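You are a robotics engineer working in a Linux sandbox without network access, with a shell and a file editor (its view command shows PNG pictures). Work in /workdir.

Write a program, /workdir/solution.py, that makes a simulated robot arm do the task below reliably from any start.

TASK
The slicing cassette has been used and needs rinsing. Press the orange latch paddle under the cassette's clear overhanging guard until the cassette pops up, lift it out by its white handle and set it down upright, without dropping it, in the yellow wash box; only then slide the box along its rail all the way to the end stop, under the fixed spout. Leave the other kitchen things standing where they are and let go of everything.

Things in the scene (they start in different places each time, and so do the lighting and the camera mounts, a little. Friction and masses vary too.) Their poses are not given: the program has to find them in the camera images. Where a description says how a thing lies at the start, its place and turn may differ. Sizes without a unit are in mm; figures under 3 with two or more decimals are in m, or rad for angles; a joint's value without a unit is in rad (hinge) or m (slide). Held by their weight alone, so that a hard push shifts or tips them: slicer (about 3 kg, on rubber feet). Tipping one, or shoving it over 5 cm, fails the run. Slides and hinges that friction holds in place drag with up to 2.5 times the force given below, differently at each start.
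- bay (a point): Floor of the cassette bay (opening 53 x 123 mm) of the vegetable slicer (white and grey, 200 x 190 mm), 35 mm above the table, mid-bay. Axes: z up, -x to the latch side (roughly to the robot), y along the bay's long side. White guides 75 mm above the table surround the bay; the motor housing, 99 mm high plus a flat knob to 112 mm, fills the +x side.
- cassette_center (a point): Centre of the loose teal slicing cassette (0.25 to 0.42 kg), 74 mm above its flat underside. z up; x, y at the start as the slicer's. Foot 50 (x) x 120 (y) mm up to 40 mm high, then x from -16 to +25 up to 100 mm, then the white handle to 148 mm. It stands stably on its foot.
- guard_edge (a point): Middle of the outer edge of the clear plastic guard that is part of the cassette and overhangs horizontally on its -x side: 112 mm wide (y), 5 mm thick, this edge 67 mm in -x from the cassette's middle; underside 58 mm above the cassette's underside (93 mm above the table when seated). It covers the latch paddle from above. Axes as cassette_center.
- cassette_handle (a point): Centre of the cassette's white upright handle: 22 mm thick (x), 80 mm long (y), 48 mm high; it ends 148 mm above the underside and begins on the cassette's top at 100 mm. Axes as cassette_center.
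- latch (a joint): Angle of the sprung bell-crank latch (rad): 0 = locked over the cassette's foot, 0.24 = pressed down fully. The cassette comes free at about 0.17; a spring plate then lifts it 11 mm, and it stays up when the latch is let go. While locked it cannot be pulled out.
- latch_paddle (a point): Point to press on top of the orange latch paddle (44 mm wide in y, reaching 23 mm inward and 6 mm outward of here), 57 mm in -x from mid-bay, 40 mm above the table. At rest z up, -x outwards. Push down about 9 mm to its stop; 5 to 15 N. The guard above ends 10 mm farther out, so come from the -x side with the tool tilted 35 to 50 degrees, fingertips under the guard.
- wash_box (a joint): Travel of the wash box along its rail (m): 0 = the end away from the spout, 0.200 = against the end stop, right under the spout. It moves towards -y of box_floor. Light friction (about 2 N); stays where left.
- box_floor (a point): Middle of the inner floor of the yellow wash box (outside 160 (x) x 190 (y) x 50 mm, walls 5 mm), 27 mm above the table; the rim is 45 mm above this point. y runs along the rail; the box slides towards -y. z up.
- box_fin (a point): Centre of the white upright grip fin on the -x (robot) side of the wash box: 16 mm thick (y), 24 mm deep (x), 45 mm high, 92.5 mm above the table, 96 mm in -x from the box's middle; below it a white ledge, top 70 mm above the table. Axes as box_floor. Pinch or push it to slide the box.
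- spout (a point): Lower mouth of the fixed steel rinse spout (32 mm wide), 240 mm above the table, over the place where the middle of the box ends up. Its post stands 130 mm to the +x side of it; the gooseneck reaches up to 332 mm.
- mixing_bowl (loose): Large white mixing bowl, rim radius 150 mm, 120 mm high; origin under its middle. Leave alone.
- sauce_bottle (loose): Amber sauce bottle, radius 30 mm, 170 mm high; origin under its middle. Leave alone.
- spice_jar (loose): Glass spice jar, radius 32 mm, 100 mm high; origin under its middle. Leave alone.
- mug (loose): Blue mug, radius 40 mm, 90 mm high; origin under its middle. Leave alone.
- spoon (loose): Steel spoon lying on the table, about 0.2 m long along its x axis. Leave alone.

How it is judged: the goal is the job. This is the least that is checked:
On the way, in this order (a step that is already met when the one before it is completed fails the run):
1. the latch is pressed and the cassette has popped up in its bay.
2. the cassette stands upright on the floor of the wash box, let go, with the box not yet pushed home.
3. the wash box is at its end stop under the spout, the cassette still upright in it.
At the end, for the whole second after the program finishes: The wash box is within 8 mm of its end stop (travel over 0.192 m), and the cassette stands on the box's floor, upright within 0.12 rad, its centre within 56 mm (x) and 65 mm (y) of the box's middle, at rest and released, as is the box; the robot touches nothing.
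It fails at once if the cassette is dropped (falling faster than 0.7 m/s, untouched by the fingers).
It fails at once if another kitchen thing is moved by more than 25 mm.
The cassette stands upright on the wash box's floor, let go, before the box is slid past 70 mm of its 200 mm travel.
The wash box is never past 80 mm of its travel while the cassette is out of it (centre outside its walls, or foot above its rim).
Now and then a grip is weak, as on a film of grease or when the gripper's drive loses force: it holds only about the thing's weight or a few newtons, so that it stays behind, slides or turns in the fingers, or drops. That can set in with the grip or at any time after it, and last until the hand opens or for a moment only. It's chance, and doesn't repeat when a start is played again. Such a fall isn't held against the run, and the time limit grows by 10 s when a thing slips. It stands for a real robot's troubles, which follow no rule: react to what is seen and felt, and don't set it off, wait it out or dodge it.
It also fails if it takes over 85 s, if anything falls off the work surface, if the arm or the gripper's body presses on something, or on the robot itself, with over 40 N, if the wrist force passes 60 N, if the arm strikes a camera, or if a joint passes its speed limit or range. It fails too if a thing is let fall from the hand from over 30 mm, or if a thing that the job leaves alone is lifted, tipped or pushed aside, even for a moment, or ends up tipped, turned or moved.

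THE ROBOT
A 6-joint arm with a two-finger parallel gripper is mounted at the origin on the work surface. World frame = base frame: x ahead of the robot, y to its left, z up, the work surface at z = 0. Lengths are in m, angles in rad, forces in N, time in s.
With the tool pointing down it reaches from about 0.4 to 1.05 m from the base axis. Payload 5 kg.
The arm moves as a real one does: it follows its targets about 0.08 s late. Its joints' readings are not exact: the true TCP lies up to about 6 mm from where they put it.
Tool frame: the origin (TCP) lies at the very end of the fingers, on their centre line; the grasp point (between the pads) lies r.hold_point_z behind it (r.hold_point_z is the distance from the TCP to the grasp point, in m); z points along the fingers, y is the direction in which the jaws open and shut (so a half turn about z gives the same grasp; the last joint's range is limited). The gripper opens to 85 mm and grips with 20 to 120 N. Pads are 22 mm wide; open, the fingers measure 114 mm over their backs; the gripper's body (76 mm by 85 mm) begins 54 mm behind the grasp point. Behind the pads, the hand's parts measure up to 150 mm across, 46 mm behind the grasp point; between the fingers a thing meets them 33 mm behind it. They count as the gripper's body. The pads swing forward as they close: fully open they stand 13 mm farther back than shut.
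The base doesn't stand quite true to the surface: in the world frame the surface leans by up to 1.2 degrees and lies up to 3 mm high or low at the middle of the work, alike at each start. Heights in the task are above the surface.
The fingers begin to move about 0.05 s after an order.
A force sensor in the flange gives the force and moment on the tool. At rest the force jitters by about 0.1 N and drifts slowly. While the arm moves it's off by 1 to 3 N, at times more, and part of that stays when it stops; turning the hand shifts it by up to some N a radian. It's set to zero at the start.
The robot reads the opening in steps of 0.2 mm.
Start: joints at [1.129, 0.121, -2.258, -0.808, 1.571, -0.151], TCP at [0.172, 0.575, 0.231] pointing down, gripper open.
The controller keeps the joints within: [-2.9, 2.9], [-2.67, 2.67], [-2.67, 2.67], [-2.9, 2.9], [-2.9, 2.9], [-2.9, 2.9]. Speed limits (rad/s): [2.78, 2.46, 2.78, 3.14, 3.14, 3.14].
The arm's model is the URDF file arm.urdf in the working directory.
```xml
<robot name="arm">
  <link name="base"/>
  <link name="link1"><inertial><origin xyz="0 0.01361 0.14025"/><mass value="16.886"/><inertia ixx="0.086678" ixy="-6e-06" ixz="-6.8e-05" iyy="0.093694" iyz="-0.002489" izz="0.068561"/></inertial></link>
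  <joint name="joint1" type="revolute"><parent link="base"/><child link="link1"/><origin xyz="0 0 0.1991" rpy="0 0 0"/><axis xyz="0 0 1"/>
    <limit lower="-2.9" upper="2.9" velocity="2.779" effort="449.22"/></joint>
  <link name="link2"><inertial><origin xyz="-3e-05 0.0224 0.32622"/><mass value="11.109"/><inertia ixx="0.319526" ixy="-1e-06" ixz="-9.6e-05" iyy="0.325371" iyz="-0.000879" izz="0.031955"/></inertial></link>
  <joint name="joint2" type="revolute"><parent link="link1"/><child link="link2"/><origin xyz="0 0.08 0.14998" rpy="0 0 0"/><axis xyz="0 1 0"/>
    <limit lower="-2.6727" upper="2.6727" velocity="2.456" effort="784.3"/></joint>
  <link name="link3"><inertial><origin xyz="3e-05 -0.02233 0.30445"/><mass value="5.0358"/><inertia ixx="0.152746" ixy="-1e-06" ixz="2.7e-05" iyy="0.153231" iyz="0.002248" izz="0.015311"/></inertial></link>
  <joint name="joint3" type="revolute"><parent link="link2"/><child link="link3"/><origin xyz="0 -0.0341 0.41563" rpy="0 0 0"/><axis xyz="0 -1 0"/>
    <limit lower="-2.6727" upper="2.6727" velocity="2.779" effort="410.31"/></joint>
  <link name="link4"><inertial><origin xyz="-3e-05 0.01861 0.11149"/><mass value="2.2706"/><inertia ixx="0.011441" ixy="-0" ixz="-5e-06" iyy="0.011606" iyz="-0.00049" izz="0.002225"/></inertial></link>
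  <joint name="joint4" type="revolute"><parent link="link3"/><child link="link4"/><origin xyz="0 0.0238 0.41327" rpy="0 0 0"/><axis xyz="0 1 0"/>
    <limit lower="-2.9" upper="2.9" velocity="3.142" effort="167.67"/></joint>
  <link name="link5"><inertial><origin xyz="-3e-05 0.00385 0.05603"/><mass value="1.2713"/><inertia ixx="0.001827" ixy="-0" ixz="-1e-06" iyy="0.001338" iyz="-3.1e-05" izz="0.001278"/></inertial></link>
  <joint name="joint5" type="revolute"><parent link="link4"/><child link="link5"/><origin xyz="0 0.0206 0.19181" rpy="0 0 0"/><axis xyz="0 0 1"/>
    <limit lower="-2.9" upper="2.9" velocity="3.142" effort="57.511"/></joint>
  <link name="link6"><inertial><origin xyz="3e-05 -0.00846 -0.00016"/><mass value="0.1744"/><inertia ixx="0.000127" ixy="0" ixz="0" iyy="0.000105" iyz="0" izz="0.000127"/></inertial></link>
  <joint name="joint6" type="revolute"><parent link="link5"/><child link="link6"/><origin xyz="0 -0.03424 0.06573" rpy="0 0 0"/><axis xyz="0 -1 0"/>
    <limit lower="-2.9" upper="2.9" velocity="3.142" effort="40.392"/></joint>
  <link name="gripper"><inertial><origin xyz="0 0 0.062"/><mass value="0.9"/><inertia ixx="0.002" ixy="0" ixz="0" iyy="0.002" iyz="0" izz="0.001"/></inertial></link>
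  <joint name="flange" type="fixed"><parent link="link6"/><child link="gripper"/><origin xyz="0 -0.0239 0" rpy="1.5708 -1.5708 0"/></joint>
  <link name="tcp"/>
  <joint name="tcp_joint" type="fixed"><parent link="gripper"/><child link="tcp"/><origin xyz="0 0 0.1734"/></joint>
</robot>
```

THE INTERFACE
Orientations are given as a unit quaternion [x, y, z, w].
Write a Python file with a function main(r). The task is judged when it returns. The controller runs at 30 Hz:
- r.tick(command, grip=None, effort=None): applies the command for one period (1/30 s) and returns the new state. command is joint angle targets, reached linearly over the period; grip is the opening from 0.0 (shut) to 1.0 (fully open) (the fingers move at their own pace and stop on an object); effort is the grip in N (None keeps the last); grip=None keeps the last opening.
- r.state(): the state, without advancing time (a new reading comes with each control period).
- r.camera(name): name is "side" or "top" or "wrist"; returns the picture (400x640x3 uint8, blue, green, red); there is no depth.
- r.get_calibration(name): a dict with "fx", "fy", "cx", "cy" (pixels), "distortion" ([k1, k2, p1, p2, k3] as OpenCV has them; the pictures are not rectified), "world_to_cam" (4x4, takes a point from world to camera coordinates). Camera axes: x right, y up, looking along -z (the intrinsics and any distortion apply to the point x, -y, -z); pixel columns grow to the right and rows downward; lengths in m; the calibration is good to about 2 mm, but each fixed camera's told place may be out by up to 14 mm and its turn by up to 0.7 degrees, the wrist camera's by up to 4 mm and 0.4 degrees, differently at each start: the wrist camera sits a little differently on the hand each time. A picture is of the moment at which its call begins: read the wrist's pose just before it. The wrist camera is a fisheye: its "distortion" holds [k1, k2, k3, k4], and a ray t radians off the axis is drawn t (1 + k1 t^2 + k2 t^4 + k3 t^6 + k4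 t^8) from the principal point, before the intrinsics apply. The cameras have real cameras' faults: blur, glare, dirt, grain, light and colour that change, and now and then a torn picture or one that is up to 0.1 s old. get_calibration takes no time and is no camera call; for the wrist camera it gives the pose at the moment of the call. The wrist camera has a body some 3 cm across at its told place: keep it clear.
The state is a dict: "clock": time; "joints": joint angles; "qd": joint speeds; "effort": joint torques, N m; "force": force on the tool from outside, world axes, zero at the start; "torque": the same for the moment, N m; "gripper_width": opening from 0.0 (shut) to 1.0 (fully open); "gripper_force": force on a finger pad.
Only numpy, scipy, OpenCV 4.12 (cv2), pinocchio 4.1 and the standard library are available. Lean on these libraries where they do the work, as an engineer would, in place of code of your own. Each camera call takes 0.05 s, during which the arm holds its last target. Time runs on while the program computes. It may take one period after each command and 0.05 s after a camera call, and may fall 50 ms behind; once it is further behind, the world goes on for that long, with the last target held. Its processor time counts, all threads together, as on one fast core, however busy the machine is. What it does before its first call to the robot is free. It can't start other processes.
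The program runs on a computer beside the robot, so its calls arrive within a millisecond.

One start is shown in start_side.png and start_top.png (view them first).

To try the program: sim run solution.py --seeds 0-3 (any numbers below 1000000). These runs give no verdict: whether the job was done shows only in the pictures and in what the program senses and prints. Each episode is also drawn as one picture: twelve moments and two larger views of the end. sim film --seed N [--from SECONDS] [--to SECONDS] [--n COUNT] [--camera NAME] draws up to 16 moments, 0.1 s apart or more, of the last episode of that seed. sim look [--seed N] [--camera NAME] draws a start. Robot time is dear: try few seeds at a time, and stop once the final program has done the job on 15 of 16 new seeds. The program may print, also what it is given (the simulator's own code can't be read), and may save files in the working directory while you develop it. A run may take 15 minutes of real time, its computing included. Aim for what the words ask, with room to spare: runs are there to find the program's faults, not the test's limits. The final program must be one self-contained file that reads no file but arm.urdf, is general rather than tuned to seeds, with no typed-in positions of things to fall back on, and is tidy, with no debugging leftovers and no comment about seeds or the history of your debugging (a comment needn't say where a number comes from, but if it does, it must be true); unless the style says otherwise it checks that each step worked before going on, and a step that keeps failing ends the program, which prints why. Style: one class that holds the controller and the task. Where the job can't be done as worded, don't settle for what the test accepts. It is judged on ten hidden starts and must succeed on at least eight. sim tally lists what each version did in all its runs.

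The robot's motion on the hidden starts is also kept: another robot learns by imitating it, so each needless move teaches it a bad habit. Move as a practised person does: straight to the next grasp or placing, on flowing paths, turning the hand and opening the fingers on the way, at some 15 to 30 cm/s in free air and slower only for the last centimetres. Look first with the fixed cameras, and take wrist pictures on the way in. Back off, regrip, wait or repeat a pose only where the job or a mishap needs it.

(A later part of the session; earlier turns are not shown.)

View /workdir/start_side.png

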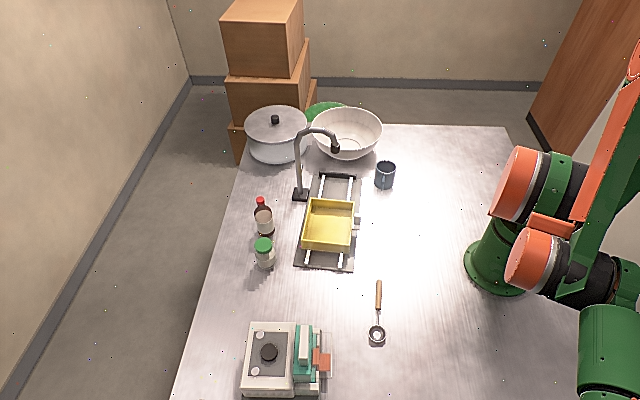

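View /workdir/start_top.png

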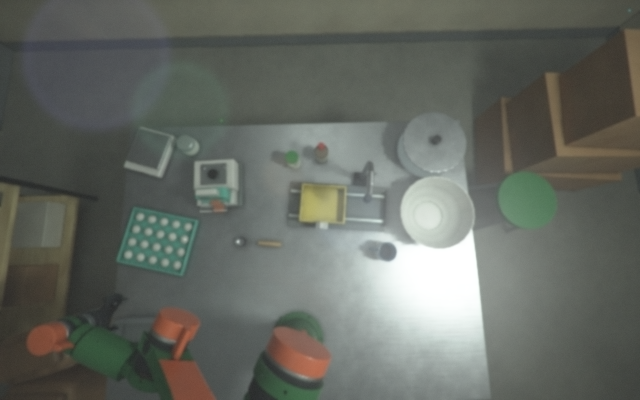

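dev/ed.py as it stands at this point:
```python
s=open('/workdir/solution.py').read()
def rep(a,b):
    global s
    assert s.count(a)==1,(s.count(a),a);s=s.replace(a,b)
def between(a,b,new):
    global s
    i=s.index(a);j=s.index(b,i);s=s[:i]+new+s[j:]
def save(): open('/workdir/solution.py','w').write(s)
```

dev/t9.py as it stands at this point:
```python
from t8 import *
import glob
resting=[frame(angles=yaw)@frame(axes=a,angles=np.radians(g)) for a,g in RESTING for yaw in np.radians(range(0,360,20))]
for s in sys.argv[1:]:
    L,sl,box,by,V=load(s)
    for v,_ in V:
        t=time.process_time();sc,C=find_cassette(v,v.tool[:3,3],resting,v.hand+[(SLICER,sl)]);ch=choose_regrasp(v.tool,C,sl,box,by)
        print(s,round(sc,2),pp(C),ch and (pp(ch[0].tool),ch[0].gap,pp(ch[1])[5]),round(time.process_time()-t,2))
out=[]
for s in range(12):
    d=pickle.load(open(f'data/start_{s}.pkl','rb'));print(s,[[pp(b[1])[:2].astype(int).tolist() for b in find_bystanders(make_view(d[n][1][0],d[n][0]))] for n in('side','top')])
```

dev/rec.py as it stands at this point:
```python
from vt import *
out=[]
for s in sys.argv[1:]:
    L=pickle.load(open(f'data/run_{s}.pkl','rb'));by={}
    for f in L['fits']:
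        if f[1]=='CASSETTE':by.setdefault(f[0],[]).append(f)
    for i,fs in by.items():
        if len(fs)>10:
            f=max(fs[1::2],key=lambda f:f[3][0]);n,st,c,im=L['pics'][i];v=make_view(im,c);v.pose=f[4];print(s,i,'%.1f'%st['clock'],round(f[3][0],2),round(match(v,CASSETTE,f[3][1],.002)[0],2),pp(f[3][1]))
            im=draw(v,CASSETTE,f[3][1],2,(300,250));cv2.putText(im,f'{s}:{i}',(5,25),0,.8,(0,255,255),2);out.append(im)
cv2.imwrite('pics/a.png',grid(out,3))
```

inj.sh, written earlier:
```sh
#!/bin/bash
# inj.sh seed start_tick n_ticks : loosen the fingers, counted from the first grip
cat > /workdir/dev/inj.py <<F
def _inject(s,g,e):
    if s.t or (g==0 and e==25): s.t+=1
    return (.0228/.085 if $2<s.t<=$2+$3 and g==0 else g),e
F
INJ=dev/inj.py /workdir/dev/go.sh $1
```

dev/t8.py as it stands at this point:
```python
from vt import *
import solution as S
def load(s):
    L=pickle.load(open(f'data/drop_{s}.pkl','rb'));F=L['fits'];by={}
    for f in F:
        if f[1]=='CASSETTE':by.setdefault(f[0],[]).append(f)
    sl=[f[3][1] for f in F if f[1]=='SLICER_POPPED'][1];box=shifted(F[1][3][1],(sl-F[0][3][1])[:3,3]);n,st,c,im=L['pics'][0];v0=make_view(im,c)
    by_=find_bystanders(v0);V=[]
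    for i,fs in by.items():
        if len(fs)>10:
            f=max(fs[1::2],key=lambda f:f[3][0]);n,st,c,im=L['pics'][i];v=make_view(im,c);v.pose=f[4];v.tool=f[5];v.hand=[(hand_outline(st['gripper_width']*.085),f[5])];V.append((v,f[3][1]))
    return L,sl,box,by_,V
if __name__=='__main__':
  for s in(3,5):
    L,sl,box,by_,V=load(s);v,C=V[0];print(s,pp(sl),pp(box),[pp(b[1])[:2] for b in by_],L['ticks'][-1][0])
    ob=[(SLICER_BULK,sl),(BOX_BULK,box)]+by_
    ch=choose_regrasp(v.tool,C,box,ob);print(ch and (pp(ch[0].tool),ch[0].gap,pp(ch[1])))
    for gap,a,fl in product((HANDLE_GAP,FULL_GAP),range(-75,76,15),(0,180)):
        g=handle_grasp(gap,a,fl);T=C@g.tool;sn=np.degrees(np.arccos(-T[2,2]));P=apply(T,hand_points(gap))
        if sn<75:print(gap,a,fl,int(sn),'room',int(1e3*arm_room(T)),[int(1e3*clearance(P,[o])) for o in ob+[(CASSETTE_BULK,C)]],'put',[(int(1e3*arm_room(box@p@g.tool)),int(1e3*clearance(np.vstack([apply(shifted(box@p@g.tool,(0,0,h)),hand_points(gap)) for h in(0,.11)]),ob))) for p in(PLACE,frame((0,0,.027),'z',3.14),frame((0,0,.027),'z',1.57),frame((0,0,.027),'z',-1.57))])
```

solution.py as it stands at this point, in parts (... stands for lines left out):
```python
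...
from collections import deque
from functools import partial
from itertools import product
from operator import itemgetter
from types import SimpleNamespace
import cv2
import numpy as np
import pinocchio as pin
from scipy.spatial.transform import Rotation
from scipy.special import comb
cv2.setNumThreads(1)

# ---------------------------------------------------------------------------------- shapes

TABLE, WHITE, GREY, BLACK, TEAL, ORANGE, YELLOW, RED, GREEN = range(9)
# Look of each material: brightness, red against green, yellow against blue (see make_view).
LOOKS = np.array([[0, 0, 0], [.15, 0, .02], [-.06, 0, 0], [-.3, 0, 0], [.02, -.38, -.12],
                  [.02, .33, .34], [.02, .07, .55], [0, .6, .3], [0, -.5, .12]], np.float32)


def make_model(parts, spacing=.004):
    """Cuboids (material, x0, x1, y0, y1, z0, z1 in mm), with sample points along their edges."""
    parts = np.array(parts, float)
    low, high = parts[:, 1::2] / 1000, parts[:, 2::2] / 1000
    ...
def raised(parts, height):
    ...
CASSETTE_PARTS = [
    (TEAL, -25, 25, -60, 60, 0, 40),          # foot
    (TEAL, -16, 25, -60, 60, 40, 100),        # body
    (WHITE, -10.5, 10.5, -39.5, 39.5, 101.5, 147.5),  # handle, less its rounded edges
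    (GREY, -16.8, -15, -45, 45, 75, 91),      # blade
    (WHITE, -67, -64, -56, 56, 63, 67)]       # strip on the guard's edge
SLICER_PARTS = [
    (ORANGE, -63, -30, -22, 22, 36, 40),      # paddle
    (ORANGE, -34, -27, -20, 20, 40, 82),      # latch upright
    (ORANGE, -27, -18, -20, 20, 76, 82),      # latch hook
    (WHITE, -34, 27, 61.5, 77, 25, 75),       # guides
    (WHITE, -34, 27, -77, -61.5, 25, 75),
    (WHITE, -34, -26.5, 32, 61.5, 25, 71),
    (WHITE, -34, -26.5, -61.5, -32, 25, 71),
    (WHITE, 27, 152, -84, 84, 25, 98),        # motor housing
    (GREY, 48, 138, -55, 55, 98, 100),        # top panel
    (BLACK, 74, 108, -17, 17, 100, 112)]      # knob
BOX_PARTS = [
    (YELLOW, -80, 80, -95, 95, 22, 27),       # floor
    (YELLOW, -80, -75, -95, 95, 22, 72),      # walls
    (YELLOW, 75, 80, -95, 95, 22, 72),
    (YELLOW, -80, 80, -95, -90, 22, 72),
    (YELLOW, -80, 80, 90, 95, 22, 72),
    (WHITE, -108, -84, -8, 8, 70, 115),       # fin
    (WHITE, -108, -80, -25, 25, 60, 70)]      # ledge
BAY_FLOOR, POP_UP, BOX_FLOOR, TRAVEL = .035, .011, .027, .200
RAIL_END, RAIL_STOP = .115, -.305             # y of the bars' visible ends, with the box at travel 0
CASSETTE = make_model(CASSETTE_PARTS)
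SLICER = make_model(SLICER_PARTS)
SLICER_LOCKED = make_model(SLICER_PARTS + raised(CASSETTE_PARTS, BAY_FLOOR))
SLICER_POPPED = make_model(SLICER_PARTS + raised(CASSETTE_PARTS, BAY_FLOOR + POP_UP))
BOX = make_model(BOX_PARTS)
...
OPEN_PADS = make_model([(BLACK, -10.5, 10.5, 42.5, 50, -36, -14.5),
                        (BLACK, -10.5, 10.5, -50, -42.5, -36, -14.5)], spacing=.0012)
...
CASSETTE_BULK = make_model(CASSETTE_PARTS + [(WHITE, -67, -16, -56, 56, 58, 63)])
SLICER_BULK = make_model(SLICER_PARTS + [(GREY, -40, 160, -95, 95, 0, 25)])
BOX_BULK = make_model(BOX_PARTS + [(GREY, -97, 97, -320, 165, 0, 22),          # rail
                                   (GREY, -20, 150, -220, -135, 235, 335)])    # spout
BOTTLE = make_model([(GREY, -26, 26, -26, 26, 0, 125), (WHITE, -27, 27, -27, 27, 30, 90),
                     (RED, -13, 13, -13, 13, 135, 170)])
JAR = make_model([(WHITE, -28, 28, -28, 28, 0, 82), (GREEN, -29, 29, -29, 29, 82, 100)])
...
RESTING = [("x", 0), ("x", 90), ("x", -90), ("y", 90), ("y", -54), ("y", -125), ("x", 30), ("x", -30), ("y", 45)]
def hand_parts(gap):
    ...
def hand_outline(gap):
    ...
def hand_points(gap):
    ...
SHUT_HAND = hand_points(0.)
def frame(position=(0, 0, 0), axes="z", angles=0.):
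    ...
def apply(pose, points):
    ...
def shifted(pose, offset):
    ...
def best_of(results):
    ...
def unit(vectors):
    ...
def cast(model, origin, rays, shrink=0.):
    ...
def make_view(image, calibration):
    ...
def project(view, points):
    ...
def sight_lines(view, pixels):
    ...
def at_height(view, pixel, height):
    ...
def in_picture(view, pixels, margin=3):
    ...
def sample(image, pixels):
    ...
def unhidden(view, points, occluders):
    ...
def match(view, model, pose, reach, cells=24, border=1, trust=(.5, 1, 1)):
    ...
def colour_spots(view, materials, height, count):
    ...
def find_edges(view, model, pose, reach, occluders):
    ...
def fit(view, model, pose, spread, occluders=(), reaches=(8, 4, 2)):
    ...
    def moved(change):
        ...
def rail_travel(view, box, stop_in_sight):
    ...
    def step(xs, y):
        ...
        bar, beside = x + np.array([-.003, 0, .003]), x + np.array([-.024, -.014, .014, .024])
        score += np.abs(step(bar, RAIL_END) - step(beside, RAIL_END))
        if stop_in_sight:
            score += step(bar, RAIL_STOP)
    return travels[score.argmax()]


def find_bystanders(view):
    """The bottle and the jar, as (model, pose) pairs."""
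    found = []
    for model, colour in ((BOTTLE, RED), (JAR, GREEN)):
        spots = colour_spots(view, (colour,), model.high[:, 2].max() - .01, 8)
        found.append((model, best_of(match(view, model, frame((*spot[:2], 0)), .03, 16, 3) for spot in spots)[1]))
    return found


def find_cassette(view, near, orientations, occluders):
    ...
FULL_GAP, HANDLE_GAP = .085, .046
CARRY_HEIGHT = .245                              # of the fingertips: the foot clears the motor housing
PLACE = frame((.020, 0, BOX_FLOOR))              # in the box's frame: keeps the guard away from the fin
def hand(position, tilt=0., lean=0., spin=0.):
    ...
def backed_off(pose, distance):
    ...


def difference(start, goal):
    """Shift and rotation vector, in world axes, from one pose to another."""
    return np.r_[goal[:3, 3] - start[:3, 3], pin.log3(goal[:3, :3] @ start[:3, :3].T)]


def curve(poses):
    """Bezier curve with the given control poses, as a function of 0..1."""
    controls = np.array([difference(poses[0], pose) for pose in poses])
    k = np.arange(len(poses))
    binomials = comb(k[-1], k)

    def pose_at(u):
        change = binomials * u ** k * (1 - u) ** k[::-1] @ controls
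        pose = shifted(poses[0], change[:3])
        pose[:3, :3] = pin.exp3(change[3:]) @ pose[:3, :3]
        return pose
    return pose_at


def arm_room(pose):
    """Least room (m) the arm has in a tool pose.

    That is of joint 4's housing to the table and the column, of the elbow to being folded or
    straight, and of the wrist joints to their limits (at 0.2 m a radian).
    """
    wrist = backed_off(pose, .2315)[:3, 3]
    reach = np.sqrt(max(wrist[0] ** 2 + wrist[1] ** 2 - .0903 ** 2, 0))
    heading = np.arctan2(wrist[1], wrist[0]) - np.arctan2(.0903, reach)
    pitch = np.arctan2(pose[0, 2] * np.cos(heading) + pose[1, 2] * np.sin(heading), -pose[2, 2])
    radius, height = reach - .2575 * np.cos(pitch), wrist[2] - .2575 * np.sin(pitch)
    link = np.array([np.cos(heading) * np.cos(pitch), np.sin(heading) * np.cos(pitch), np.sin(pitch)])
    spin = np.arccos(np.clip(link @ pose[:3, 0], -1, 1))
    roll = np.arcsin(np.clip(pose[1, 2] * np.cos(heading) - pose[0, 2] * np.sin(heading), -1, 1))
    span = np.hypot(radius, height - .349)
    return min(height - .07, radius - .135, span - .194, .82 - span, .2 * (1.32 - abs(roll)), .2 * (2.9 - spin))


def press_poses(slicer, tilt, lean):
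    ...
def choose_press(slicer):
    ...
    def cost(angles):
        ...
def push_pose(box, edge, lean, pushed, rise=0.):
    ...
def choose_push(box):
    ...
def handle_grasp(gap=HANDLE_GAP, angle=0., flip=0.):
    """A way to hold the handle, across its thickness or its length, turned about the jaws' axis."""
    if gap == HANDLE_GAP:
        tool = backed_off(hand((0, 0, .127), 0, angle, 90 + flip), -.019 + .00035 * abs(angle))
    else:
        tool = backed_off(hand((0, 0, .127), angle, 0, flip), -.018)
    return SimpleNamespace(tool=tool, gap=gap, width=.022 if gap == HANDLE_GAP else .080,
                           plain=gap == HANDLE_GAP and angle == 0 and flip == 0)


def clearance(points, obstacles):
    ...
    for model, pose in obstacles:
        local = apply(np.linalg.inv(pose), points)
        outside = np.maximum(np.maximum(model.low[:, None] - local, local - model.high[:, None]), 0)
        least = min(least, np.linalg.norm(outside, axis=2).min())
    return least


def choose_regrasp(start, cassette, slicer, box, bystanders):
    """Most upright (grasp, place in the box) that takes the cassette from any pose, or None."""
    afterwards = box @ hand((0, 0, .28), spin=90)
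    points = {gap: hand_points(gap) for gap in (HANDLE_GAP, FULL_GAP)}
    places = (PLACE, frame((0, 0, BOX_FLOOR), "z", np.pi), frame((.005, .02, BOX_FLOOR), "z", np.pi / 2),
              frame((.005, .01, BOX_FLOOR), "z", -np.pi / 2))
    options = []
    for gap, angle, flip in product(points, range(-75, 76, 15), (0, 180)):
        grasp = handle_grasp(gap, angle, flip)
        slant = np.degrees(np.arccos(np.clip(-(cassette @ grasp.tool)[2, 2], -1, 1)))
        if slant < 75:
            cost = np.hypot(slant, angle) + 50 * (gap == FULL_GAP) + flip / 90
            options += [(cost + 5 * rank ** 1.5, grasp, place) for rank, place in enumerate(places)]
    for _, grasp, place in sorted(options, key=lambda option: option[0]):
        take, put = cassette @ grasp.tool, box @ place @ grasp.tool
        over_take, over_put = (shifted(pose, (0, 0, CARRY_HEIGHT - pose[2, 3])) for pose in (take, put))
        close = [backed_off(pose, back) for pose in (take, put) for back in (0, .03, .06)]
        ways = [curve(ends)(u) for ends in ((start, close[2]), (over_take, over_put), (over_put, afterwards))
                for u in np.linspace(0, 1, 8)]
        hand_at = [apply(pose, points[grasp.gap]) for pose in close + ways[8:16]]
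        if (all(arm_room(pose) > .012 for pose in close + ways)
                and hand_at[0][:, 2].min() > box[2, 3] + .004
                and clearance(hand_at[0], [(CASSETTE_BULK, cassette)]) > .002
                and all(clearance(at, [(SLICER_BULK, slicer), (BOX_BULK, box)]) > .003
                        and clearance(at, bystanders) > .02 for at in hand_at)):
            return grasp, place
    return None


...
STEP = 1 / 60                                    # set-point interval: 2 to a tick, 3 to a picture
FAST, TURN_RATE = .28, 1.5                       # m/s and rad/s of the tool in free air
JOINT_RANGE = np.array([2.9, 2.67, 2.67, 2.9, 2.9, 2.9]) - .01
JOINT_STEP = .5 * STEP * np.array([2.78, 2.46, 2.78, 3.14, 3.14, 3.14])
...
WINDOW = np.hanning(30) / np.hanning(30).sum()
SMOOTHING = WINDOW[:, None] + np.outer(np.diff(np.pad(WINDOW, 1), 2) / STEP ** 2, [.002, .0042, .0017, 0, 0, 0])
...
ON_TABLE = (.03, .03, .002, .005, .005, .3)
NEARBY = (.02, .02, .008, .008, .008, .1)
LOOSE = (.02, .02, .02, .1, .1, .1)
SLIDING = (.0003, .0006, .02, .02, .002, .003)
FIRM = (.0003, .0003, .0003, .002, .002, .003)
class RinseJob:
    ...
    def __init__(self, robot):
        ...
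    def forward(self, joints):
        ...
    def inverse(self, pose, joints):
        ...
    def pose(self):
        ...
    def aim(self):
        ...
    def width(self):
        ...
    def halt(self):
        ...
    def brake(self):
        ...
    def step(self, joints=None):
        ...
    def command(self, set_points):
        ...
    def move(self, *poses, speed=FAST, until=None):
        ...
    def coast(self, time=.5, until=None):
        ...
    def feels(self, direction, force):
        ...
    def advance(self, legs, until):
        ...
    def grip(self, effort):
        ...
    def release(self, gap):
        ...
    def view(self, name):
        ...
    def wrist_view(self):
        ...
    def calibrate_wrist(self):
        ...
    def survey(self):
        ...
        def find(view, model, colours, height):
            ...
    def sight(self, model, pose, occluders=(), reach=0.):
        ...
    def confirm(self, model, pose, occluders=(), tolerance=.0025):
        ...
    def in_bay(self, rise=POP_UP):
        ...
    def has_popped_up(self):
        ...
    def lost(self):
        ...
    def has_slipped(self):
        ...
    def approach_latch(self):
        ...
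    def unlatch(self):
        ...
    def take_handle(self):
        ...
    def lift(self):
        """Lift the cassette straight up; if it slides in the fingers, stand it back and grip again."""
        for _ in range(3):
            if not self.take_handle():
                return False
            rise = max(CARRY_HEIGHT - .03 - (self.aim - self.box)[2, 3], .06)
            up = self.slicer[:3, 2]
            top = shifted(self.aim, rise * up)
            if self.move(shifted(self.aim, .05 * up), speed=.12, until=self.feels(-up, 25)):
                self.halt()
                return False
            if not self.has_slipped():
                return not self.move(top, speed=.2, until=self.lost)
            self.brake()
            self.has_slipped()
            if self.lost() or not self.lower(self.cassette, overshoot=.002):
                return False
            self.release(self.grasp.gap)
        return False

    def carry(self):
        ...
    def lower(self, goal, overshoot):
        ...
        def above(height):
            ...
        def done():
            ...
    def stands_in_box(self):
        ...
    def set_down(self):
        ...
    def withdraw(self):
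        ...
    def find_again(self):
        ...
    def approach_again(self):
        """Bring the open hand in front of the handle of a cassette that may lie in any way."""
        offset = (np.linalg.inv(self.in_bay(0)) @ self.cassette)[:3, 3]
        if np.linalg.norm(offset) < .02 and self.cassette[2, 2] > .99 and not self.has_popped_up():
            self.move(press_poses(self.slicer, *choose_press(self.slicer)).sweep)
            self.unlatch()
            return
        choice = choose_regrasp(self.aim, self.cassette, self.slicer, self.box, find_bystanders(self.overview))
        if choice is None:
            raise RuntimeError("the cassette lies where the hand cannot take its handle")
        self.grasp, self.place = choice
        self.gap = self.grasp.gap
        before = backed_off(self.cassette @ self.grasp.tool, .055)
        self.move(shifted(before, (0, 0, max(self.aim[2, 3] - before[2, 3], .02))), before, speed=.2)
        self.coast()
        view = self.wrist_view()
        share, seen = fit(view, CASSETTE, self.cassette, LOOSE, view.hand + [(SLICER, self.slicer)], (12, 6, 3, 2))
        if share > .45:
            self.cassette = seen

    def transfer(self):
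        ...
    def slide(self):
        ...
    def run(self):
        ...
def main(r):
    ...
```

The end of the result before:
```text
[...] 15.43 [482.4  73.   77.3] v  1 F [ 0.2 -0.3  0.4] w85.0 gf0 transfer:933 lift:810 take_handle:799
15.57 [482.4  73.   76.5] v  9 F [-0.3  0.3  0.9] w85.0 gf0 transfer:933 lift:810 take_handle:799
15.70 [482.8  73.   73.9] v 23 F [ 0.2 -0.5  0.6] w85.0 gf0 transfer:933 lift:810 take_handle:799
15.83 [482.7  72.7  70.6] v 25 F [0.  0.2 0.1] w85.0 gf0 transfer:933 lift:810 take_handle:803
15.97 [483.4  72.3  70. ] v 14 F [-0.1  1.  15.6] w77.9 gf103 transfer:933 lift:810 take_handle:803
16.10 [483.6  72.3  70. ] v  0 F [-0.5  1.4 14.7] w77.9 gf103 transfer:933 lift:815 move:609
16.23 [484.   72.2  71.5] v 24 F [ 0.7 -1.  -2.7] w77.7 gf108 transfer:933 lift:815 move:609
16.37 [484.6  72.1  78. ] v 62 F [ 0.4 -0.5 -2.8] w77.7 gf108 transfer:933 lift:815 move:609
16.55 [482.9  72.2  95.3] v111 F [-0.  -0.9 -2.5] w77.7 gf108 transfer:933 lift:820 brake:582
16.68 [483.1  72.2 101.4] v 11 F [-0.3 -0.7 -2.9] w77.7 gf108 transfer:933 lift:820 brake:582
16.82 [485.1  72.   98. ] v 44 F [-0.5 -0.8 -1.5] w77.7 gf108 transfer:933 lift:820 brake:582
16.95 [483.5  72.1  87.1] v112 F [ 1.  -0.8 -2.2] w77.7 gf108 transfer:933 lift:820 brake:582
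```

```bash
cd /workdir/dev; python3 - <<'E'
from ed import *
between("def curve(","def arm_room",'''def curve(poses):
    """Bezier curve with the given control poses, as a function of 0..1.

    Turns are counted from the hand's middle position, so that it never turns through its limit.
    """
    middle = np.diag([1., -1, -1, 1])
    controls = np.array([difference(middle, pose) for pose in poses])
    k = np.arange(len(poses))
    binomials = comb(k[-1], k)

    def pose_at(u):
        change = binomials * u ** k * (1 - u) ** k[::-1] @ controls
        pose = shifted(middle, change[:3])
        pose[:3, :3] = pin.exp3(change[3:]) @ pose[:3, :3]
        return pose
    return pose_at


''')
rep("""            if not self.has_slipped():
                return not""","""            # Only one that stood upright is put back; one that lay shifts a little as it comes free.
            if not (self.has_slipped() and self.cassette[2, 2] > .98):
                return not""")
rep("else .080,","else .079,")
rep("""        spots = colour_spots(view, (colour,), model.high[:, 2].max() - .01, 8)
""","""        spots = colour_spots(view, (colour,), model.high[:, 2].max() - .01, 8)
        spots = [spot for spot in spots if np.linalg.norm(spot[:2] - slicer[:2, 3]) > .15]
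""")
rep("def find_bystanders(view):","def find_bystanders(view, slicer):");rep("find_bystanders(self.overview))","bystanders)")
rep("        choice = choose_regrasp","        bystanders = find_bystanders(self.overview, self.slicer)\n        choice = choose_regrasp")
rep("[0, -.5, .12]","[0, -.5, .2]")
save()
E
cd ..; sed -i 's/find_bystanders(v0)/find_bystanders(v0,sl)/' dev/t8.py; sed -i '/^out=\[\]/,$d' dev/t9.py; cat >> dev/t9.py <<'E'
    print('   by',[pp(b[1])[:2] for b in by])
E
OMP_NUM_THREADS=1 python3 dev/t9.py 1 2 3 4 5; dev/inj.sh 3 53 8; dev/inj.sh 5 30 8; dev/inj.sh 4 50 8; python3 dev/rec.py 3 5 4; python3 dev/sum.py 3 5 4 | grep -v ' L[0-9]'
```

```text
1 0.68 [531.5  89.5  -5.1  -0.1  -0.5  34.5] (array([  0.,  -0., 108., 180.,   0., -90.]), 0.046, np.float64(0.0)) 0.37
   by [array([407. , 188.8]), array([809.7,  19.4])]
2 0.84 [508.6 169.   12.   53.2 -12.   80.7] (array([-12.7,  -0. , 114.3, 180. , -45. ,   0. ]), 0.085, np.float64(0.0)) 0.48
   by [array([861.9, -13.1]), array([769.6,   9. ])]
3 0.79 [532.9  57.7  65.  -91.4  16.9   0.3] (array([   0. ,    2.3,  124.7, -135. ,    0. ,   90. ]), 0.046, np.float64(180.0)) 0.41
   by [array([776.6,  59.9]), array([675.6, -20.9])]
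4 0.6 [673.6  21.7  51.9  28.9   0.5   1.9] (array([  0. ,  -3.6, 113.7, 165. ,   0. , -90. ]), 0.046, np.float64(0.0)) 0.37
4 0.67 [673.2  22.   53.4  28.6   0.8   1.8] (array([  0. ,  -3.6, 113.7, 165. ,   0. , -90. ]), 0.046, np.float64(0.0)) 0.38
4 0.72 [673.6  21.6  52.5  28.8   0.4   2. ] (array([  0. ,  -3.6, 113.7, 165. ,   0. , -90. ]), 0.046, np.float64(0.0)) 0.39
   by [array([811.7, -75.1]), array([800.5,  96.9])]
5 0.83 [623.5 280.7  89.1 -31.6  52.3  37.3] (array([  9. ,  -0. , 111.4, 180. ,  30. ,   0. ]), 0.085, np.float64(0.0)) 0.43
   by [array([814.6, -92.1]), array([838.1,  31.5])]
seed 3: ran (11.23 s)
  peaks (forces smoothed over 0.04 s; joint_speed as a share of its limit): {'wrist_N': 21.94, 'joint_speed': 0.57}
  printed:
    The cassette is not in the hand; looking for it.
    Stopped: the move leaves the arm's reach.
seed 3 drawn, picture: /workdir/pics/film_28_3.png
seed 5: ran (10.5 s)
  peaks (forces smoothed over 0.04 s; joint_speed as a share of its limit): {'wrist_N': 15.39, 'joint_speed': 0.59}
  printed:
    The cassette is not in the hand; looking for it.
    Stopped: the move leaves the arm's reach.
seed 5 drawn, picture: /workdir/pics/film_29_5.png
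seed 4: stopped at 8.86 s: the force at the wrist passed 60 N (8.86 s)
  peaks (forces smoothed over 0.04 s; joint_speed as a share of its limit): {'wrist_N': 61.4, 'joint_speed': 0.59}
seed 4 drawn, picture: /workdir/pics/film_30_4.png
== seed 3 pics 8
  slicer [575.9 293.3  -6.8  -0.3  -0.1  23.2] (40, 45) box [525.1 -50.2  -5.2] ((0, 0.095, 0.072), 0) travel [] moved 0.0
  F/room/clear calibrate_wrist 0/160/- unlatch 23/26/11 lift 7/192/- carry 5/108/- find_again 2/104/- coast 1/111/-
== seed 5 pics 8
  slicer [634.1 318.1  -5.4  -0.4   0.3  22.4] (35, 40) box [633.9 -28.9  -5.2] ((-0.097, 0.008, 0.115), 0) travel [] moved 0.0
  F/room/clear calibrate_wrist 0/160/- unlatch 20/23/8 lift 5/256/- carry 4/243/- find_again 4/232/- coast 2/245/-
== seed 4 pics 11
  slicer [660.6 249.1  -5.2  -0.2  -0.3  10.3] (35, -40) box [655.6 -24.7  -5.5] ((-0.097, 0.008, 0.115), 0) travel [20, 58, 2] moved 18.5
  F/room/clear calibrate_wrist 0/160/- unlatch 15/19/7 lift 7/244/- carry 54/226/-
Traceback (most recent call last):
  File "/workdir/dev/rec.py", line 11, in <module>
    cv2.imwrite('pics/a.png',grid(out,3))
                             ~~~~^^^^^^^
  File "/workdir/dev/lib.py", line 32, in grid
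    L=list(L)+[L[0]*0]*(-len(L)%n);return np.vstack([np.hstack(L[i:i+n]) for i in range(0,len(L),n)])
               ~^^^
IndexError: list index out of range
```

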